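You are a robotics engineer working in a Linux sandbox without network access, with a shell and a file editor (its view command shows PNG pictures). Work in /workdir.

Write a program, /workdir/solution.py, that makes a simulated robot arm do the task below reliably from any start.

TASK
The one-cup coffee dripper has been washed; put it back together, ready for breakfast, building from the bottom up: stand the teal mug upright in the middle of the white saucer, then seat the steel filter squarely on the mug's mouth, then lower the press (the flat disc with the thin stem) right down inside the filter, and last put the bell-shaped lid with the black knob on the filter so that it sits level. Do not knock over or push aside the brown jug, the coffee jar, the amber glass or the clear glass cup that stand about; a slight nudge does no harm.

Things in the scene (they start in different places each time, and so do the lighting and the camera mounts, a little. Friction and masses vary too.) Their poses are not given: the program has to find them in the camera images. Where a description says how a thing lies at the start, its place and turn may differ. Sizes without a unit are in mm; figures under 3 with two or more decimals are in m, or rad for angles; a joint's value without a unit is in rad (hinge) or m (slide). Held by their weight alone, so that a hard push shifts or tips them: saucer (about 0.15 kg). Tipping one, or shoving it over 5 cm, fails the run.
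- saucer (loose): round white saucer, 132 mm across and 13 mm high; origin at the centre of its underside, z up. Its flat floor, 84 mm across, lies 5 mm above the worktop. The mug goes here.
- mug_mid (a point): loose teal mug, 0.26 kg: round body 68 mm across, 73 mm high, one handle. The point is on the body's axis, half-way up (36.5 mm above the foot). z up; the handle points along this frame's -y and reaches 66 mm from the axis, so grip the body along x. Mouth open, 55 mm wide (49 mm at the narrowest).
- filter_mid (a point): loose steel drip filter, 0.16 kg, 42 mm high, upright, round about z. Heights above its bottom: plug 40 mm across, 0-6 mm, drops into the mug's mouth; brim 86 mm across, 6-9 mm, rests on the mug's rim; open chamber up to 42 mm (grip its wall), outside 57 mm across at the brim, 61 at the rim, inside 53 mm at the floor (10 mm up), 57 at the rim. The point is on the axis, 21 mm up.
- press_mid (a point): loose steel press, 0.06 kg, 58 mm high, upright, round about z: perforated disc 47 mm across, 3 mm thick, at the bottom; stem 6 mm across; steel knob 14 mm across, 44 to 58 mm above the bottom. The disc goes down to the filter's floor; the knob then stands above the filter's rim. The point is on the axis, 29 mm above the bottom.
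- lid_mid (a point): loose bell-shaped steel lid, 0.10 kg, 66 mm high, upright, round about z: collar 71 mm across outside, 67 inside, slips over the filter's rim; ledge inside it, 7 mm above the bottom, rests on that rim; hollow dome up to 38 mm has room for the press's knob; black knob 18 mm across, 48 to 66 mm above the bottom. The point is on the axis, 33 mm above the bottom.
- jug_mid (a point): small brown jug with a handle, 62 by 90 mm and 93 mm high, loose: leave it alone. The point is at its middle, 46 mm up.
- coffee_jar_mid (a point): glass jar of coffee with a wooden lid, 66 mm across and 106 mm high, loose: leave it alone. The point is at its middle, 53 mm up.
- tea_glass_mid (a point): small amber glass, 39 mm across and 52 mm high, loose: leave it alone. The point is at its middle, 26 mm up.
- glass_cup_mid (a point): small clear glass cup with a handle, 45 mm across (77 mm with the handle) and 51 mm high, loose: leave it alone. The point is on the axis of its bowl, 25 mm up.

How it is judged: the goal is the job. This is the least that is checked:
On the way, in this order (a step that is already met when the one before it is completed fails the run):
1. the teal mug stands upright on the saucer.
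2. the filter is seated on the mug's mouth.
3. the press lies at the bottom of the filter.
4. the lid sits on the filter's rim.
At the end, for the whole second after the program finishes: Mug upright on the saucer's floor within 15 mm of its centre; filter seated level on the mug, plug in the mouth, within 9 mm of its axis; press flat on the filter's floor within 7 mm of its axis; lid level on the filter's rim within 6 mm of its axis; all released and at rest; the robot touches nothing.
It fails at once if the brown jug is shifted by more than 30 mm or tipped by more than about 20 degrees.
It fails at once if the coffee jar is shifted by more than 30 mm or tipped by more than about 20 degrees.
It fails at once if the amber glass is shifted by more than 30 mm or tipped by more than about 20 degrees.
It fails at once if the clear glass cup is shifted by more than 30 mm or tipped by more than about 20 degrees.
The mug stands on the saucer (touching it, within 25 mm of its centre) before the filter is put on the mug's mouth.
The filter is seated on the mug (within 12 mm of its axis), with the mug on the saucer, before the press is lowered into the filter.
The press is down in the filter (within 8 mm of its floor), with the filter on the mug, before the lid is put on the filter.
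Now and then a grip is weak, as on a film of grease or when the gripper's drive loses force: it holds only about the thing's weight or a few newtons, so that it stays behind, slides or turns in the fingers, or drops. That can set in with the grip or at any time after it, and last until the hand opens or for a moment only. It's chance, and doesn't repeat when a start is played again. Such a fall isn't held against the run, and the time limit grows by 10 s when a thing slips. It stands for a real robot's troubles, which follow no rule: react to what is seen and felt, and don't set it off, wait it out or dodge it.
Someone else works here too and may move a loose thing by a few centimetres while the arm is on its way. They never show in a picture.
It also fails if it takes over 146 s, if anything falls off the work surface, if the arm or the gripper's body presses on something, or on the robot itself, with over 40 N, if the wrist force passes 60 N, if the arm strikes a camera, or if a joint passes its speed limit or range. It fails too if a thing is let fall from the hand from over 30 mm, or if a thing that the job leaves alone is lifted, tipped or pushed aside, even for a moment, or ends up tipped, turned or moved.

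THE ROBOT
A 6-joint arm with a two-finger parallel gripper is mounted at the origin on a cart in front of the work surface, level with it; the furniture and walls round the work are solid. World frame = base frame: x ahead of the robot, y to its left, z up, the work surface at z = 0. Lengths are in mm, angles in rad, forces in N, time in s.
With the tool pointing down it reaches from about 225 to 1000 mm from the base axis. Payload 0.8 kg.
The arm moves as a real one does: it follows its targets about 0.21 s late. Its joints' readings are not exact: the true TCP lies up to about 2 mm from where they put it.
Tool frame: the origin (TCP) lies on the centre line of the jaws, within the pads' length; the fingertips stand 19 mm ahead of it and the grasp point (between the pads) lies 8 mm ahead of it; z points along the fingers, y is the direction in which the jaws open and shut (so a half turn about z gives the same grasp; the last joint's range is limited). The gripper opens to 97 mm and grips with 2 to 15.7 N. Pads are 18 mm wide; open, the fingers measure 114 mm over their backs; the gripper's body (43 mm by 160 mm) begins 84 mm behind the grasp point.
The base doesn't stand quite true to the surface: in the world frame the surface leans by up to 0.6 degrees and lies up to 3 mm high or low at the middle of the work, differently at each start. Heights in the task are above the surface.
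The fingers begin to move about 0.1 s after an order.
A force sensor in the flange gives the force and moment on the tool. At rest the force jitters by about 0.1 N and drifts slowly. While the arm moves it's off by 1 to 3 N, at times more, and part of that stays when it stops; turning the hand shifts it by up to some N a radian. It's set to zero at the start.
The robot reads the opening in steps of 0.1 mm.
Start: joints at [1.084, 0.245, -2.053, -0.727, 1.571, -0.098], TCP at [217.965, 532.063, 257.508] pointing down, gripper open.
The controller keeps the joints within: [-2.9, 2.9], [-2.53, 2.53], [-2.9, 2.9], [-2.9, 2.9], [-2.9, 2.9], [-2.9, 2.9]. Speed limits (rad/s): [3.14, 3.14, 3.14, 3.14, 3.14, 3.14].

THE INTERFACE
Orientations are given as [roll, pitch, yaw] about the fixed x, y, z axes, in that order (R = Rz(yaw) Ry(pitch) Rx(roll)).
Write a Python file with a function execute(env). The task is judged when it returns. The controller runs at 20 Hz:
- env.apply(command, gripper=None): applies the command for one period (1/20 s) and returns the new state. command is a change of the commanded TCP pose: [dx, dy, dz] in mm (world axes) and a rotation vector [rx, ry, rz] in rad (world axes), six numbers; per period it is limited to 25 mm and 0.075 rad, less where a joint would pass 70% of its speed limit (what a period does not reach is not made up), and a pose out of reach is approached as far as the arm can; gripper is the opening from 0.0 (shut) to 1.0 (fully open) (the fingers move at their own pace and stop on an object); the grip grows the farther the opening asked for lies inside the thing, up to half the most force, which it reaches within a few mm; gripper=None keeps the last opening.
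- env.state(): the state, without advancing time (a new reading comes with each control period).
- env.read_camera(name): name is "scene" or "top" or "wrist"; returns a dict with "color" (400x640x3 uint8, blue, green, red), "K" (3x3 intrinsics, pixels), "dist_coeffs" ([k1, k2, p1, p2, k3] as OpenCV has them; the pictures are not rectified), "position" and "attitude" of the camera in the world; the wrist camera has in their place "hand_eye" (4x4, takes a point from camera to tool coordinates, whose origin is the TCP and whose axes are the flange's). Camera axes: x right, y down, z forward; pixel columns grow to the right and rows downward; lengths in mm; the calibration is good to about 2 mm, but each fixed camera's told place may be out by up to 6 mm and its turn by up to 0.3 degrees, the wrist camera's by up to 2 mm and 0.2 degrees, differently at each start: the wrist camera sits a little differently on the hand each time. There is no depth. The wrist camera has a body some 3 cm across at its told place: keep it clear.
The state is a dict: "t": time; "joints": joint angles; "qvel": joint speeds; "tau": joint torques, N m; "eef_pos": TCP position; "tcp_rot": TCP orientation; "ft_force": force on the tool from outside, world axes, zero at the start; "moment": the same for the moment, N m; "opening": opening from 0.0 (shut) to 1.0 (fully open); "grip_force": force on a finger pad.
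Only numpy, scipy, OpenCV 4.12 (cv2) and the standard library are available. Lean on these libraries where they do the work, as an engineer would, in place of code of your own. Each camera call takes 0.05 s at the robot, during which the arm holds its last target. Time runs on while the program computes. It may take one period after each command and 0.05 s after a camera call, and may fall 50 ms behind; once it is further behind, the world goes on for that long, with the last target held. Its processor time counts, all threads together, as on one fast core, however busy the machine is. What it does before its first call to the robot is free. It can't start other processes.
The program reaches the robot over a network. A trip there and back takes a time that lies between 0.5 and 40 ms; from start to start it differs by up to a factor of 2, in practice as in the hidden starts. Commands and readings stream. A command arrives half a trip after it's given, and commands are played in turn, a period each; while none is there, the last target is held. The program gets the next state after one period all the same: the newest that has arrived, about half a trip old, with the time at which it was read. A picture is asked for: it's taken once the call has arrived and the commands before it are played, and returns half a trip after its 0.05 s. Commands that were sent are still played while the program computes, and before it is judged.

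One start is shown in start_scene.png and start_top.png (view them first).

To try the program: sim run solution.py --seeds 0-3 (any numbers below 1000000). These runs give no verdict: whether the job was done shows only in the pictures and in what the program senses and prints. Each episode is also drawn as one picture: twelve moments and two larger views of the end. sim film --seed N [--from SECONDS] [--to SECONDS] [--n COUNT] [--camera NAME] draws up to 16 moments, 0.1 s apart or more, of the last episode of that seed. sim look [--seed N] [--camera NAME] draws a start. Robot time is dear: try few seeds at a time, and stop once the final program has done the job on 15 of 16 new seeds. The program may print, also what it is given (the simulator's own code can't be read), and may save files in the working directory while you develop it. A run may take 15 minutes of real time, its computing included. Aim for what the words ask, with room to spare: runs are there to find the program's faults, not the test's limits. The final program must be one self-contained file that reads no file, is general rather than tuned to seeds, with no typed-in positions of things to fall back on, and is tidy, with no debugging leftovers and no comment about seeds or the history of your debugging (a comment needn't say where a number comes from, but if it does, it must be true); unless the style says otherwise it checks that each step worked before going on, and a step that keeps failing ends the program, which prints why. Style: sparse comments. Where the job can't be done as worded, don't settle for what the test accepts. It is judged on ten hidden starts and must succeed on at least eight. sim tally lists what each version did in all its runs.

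View /workdir/start_scene.png

View /workdir/start_top.png

```bash
cd /workdir; ls -la; sim --help; sim run --help; sim look --help; sim film --help; nproc; python3 -V
```

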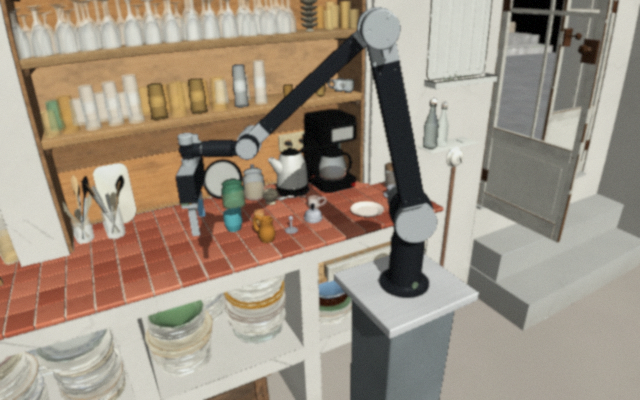

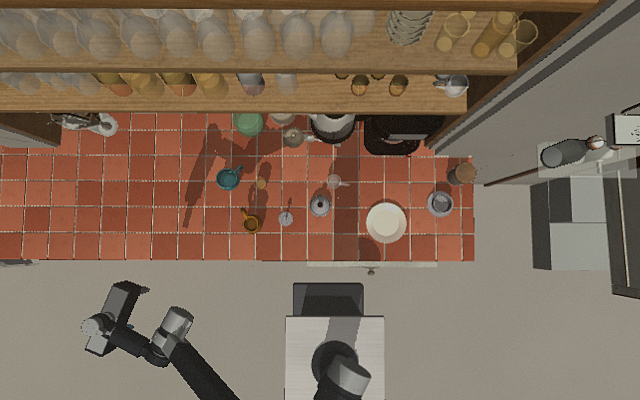

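```text
total 824
drwxr-xr-x  3 agent agent   4096 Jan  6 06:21 .
drwxr-xr-x 23 root  root    4096 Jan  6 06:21 ..
drwxr-xr-x  2 agent agent   4096 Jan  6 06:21 pics
-rw-r--r--  1 agent agent 402562 Jan  1  1970 start_scene.png
-rw-r--r--  1 agent agent 423582 Jan  1  1970 start_top.png
usage: sim [-h] {run,look,film,tally} ...

positional arguments:
  {run,look,film,tally}

options:
  -h, --help            show this help message and exit
usage: sim run [-h] [--seeds SEEDS] [--film] program

positional arguments:
  program

options:
  -h, --help     show this help message and exit
  --seeds SEEDS
  --film
usage: sim look [-h] [--seed SEED] [--camera CAMERA]

options:
  -h, --help       show this help message and exit
  --seed SEED
  --camera CAMERA
usage: sim film [-h] [--seed SEED] [--from START] [--to STOP] [--n N]
                [--camera CAMERA]

options:
  -h, --help       show this help message and exit
  --seed SEED
  --from START
  --to STOP
  --n N
  --camera CAMERA
4
Python 3.13.15
```

```bash
cd /workdir; for s in 0 1 2 3 4 5; do sim look --seed $s --camera top; done; sim look --seed 0 --camera wrist; ls pics; sim tally
```

```text
picture: /workdir/pics/look_1.png
picture: /workdir/pics/look_2.png
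picture: /workdir/pics/look_3.png
picture: /workdir/pics/look_4.png
picture: /workdir/pics/look_5.png
picture: /workdir/pics/look_6.png
picture: /workdir/pics/look_7.png
look_1.png
look_2.png
look_3.png
look_4.png
look_5.png
look_6.png
look_7.png
no runs yet
```

```bash
cd /workdir; python3 -c "
import cv2,numpy as np
ims=[cv2.imread(f'pics/look_{i}.png') for i in range(1,7)]
print(ims[0].shape)
c=[cv2.resize(i[90:290,140:520],None,fx=2.4,fy=2.4,interpolation=cv2.INTER_CUBIC) for i in ims]
cv2.imwrite('m.png',np.vstack([np.hstack(c[i:i+2]) for i in (0,2,4)]))"
```

View /workdir/m.png

View /workdir/pics/look_7.png

```text
(400, 640, 3)
```

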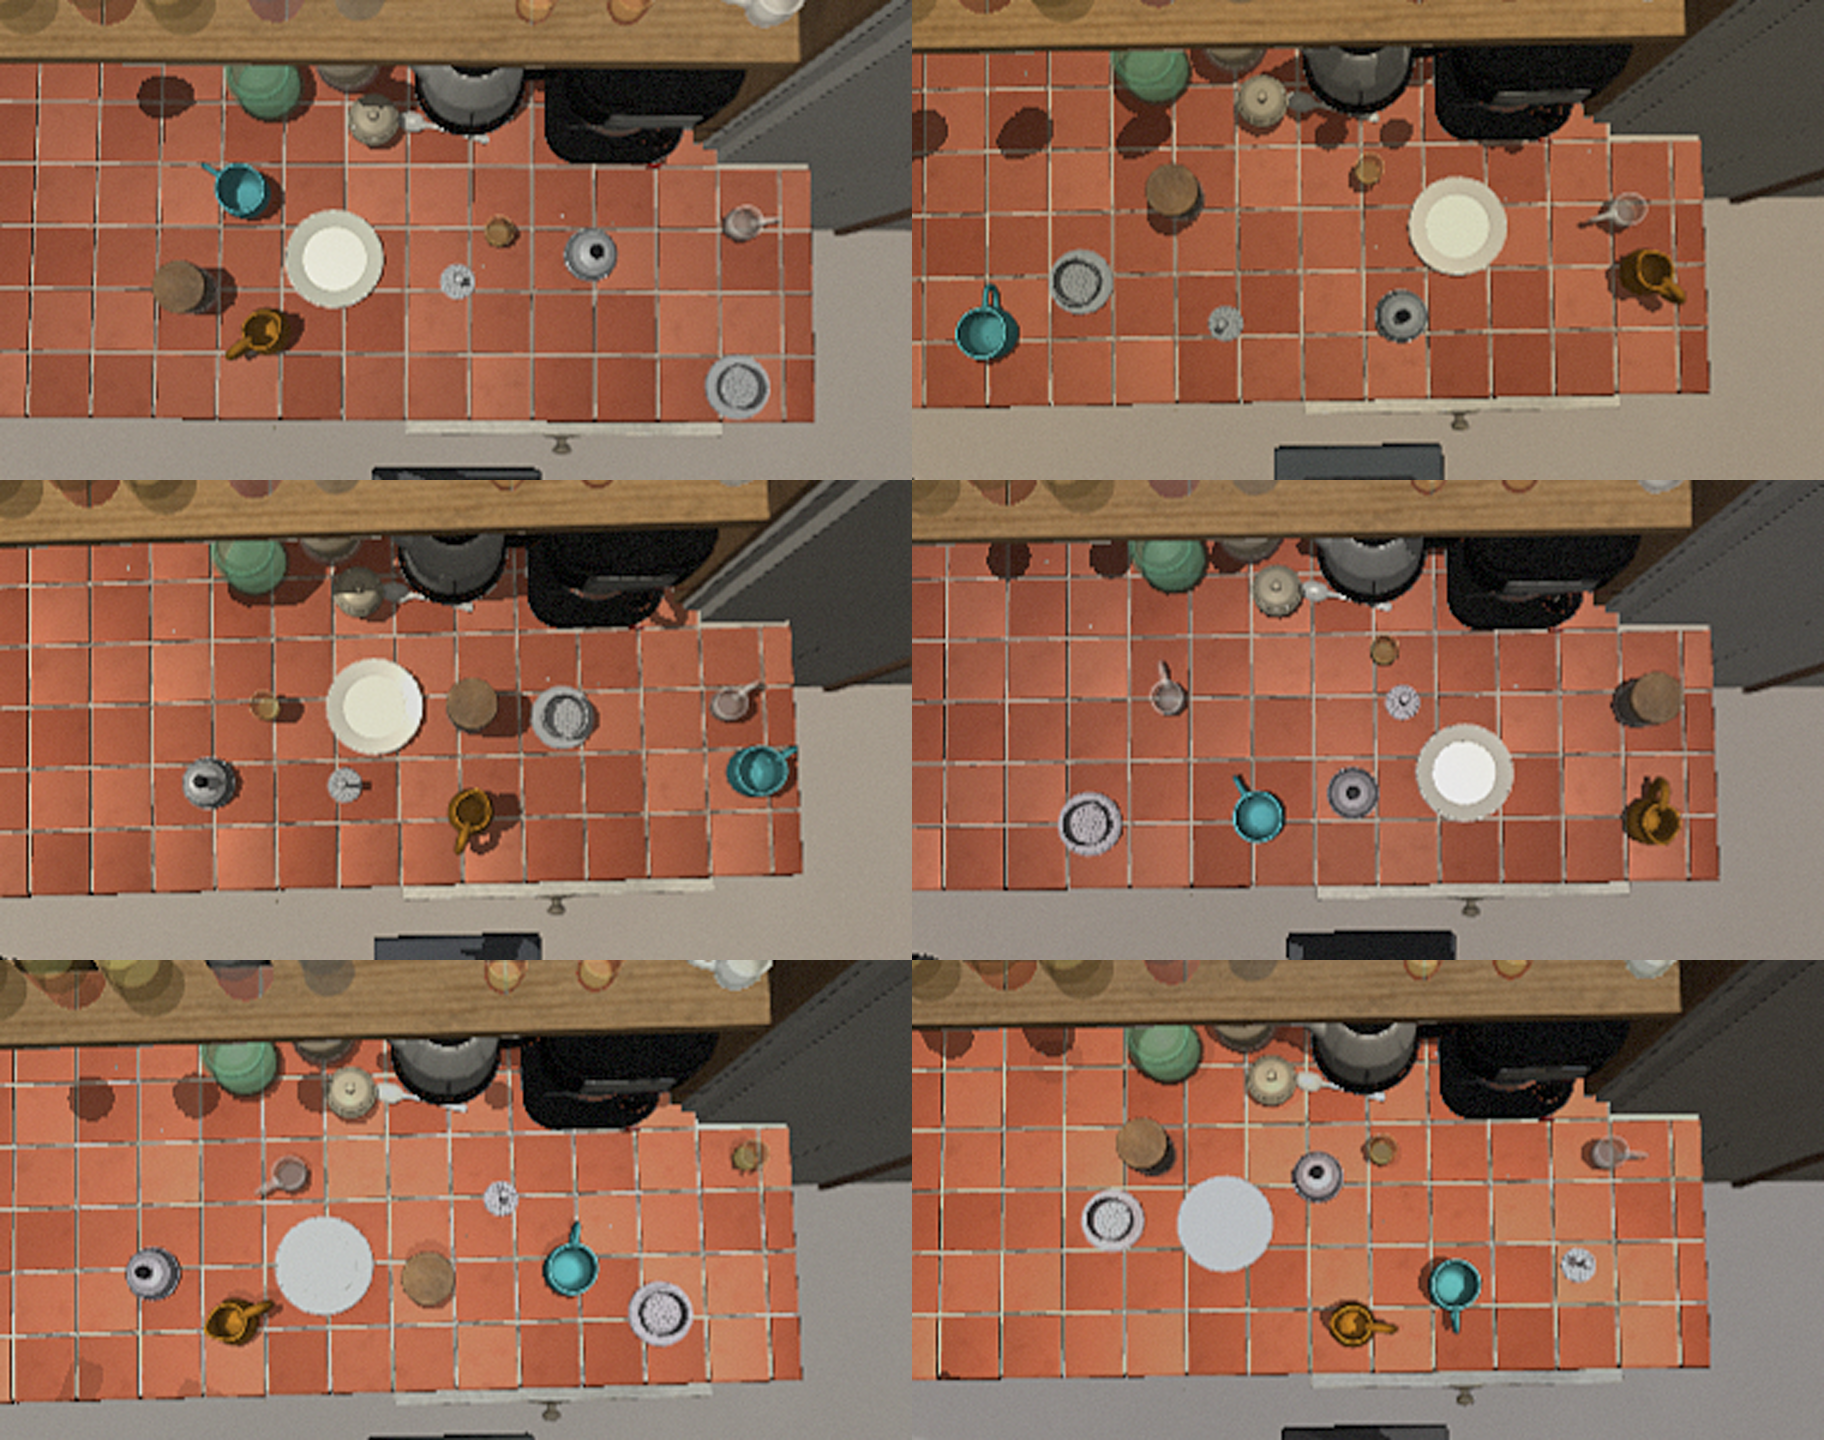

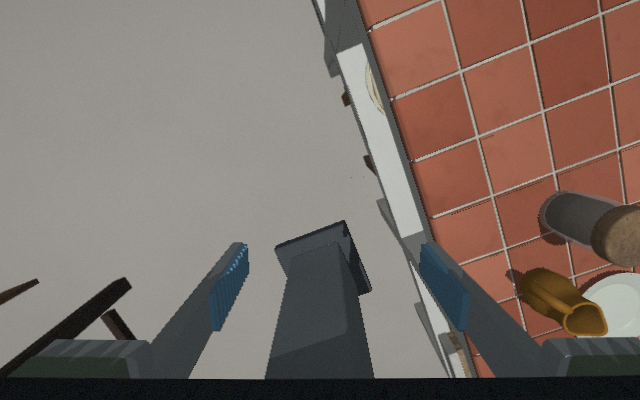

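```bash
cd /workdir; mkdir -p d; cat > p0.py <<'E'
import numpy as np, pickle, time
np.set_printoptions(precision=4,suppress=True)
def execute(env):
    print(env.state())
    o={}
    for c in ('top','scene','wrist'):
        r=env.read_camera(c); o[c]=r
        print(c,{k:v for k,v in r.items() if k!='color'})
    print(env.state()['t'])
    print([a for a in dir(env) if not a.startswith('_')])
    pickle.dump(o,open('d/p0.pkl','wb'))
E
sim run p0.py --seeds 0; ls d pics
```

```text
seed 0: ran (1.46 s)
  peaks (forces smoothed over 0.04 s; joint_speed as a share of its limit): {'wrist_N': 0.01, 'joint_speed': 0.0}
  printed:
    {'t': 0.0, 'joints': array([ 1.0836,  0.2458, -2.0532, -0.7262,  1.5708, -0.0984]), 'qvel': array([ 0.0004, -0.0003, -0.0011, -0.0005, -0.0009, -0.0002]), 'tau': array([ -0.0202, -18.5775,  10.0036,  -1.4961,  -0.0021,   0.003 ]), 'eef_pos': array([217.7526, 531.6595, 256.7445]), 'tcp_rot': array([-3.1414,  0.002 ,  1.182 ]), 'ft_force': array([0., 0., 0.]), 'moment': array([-0.0001, -0.0012,  0.0007]), 'grip_force': 0.0, 'opening': 0.9995443247721624}
    top {'K': array([[426.1823,   0.    , 318.2708],
           [  0.    , 426.1823, 201.9622],
           [  0.    ,   0.    ,   1.    ]]), 'dist_coeffs': array([-0.0093,  0.    ,  0.    ,  0.    ,  0.    ]), 'position': array([ 427.1952,   56.1799, 1376.7528]), 'attitude': array([-3.0652,  0.0039, -1.5681])}
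    scene {'K': array([[431.7254,   0.    , 316.2226],
           [  0.    , 431.7254, 204.6445],
           [  0.    ,   0.    ,   1.    ]]), 'dist_coeffs': array([-0.0977,  0.    ,  0.    ,  0.    ,  0.    ]), 'position': array([-815.6874,  677.3876,  789.8487]), 'attitude': array([-2.0349,  0.0311, -2.047 ])}
    wrist {'K': array([[293.6865,   0.    , 323.7473],
           [  0.    , 293.6865, 203.5753],
           [  0.    ,   0.    ,   1.    ]]), 'dist_coeffs': array([-0.0125,  0.    ,  0.    ,  0.    ,  0.    ]), 'hand_eye': array([[   0.0001,   -0.9651,   -0.2619,   71.0793],
           [   1.    ,   -0.0002,    0.0012,   -5.3059],
           [  -0.0012,   -0.2619,    0.9651, -133.7201],
           [   0.    ,    0.    ,    0.    ,    1.    ]])}
    0.1583
    ['IKError', 'apply', 'read_camera', 'state']
1 run
d:
p0.pkl

pics:
look_1.png
look_2.png
look_3.png
look_4.png
look_5.png
look_6.png
look_7.png
```

```bash
cd /workdir; cat > g.py <<'E'
import pickle,cv2,numpy as np
from scipy.spatial.transform import Rotation as Ro
o=pickle.load(open('d/p0.pkl','rb'))
c=o['top'];R=Ro.from_euler('xyz',c['attitude']).as_matrix()
xs=np.arange(900,200,-.8);ys=np.arange(700,-600,-.8)
X,Y=np.meshgrid(xs,ys,indexing='ij');P=np.stack([X,Y,0*X],-1).reshape(-1,3)
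q=(P-c['position'])@R; n=q[:,:2]/q[:,2:]; n*=1+c['dist_coeffs'][0]*(n**2).sum(1,keepdims=True)
uv=(n*c['K'][0,0]+c['K'][:2,2]).reshape(*X.shape,2).astype('f4')
im=cv2.remap(c['color'],uv,None,cv2.INTER_CUBIC)
for x in range(300,900,100): cv2.putText(im,'-%d'%x,(0,int((900-x)/.8)),0,.6,(0,255,0),2)
for y in range(-500,700,100): cv2.putText(im,'|%d'%y,(int((700-y)/.8),860),0,.6,(0,255,0),2)
cv2.imwrite('m.png',im)
cv2.imwrite('m2.png',cv2.resize(o['scene']['color'],None,fx=2.5,fy=2.5,interpolation=cv2.INTER_CUBIC))
E
python3 g.py
```

View /workdir/m.png

View /workdir/m2.png

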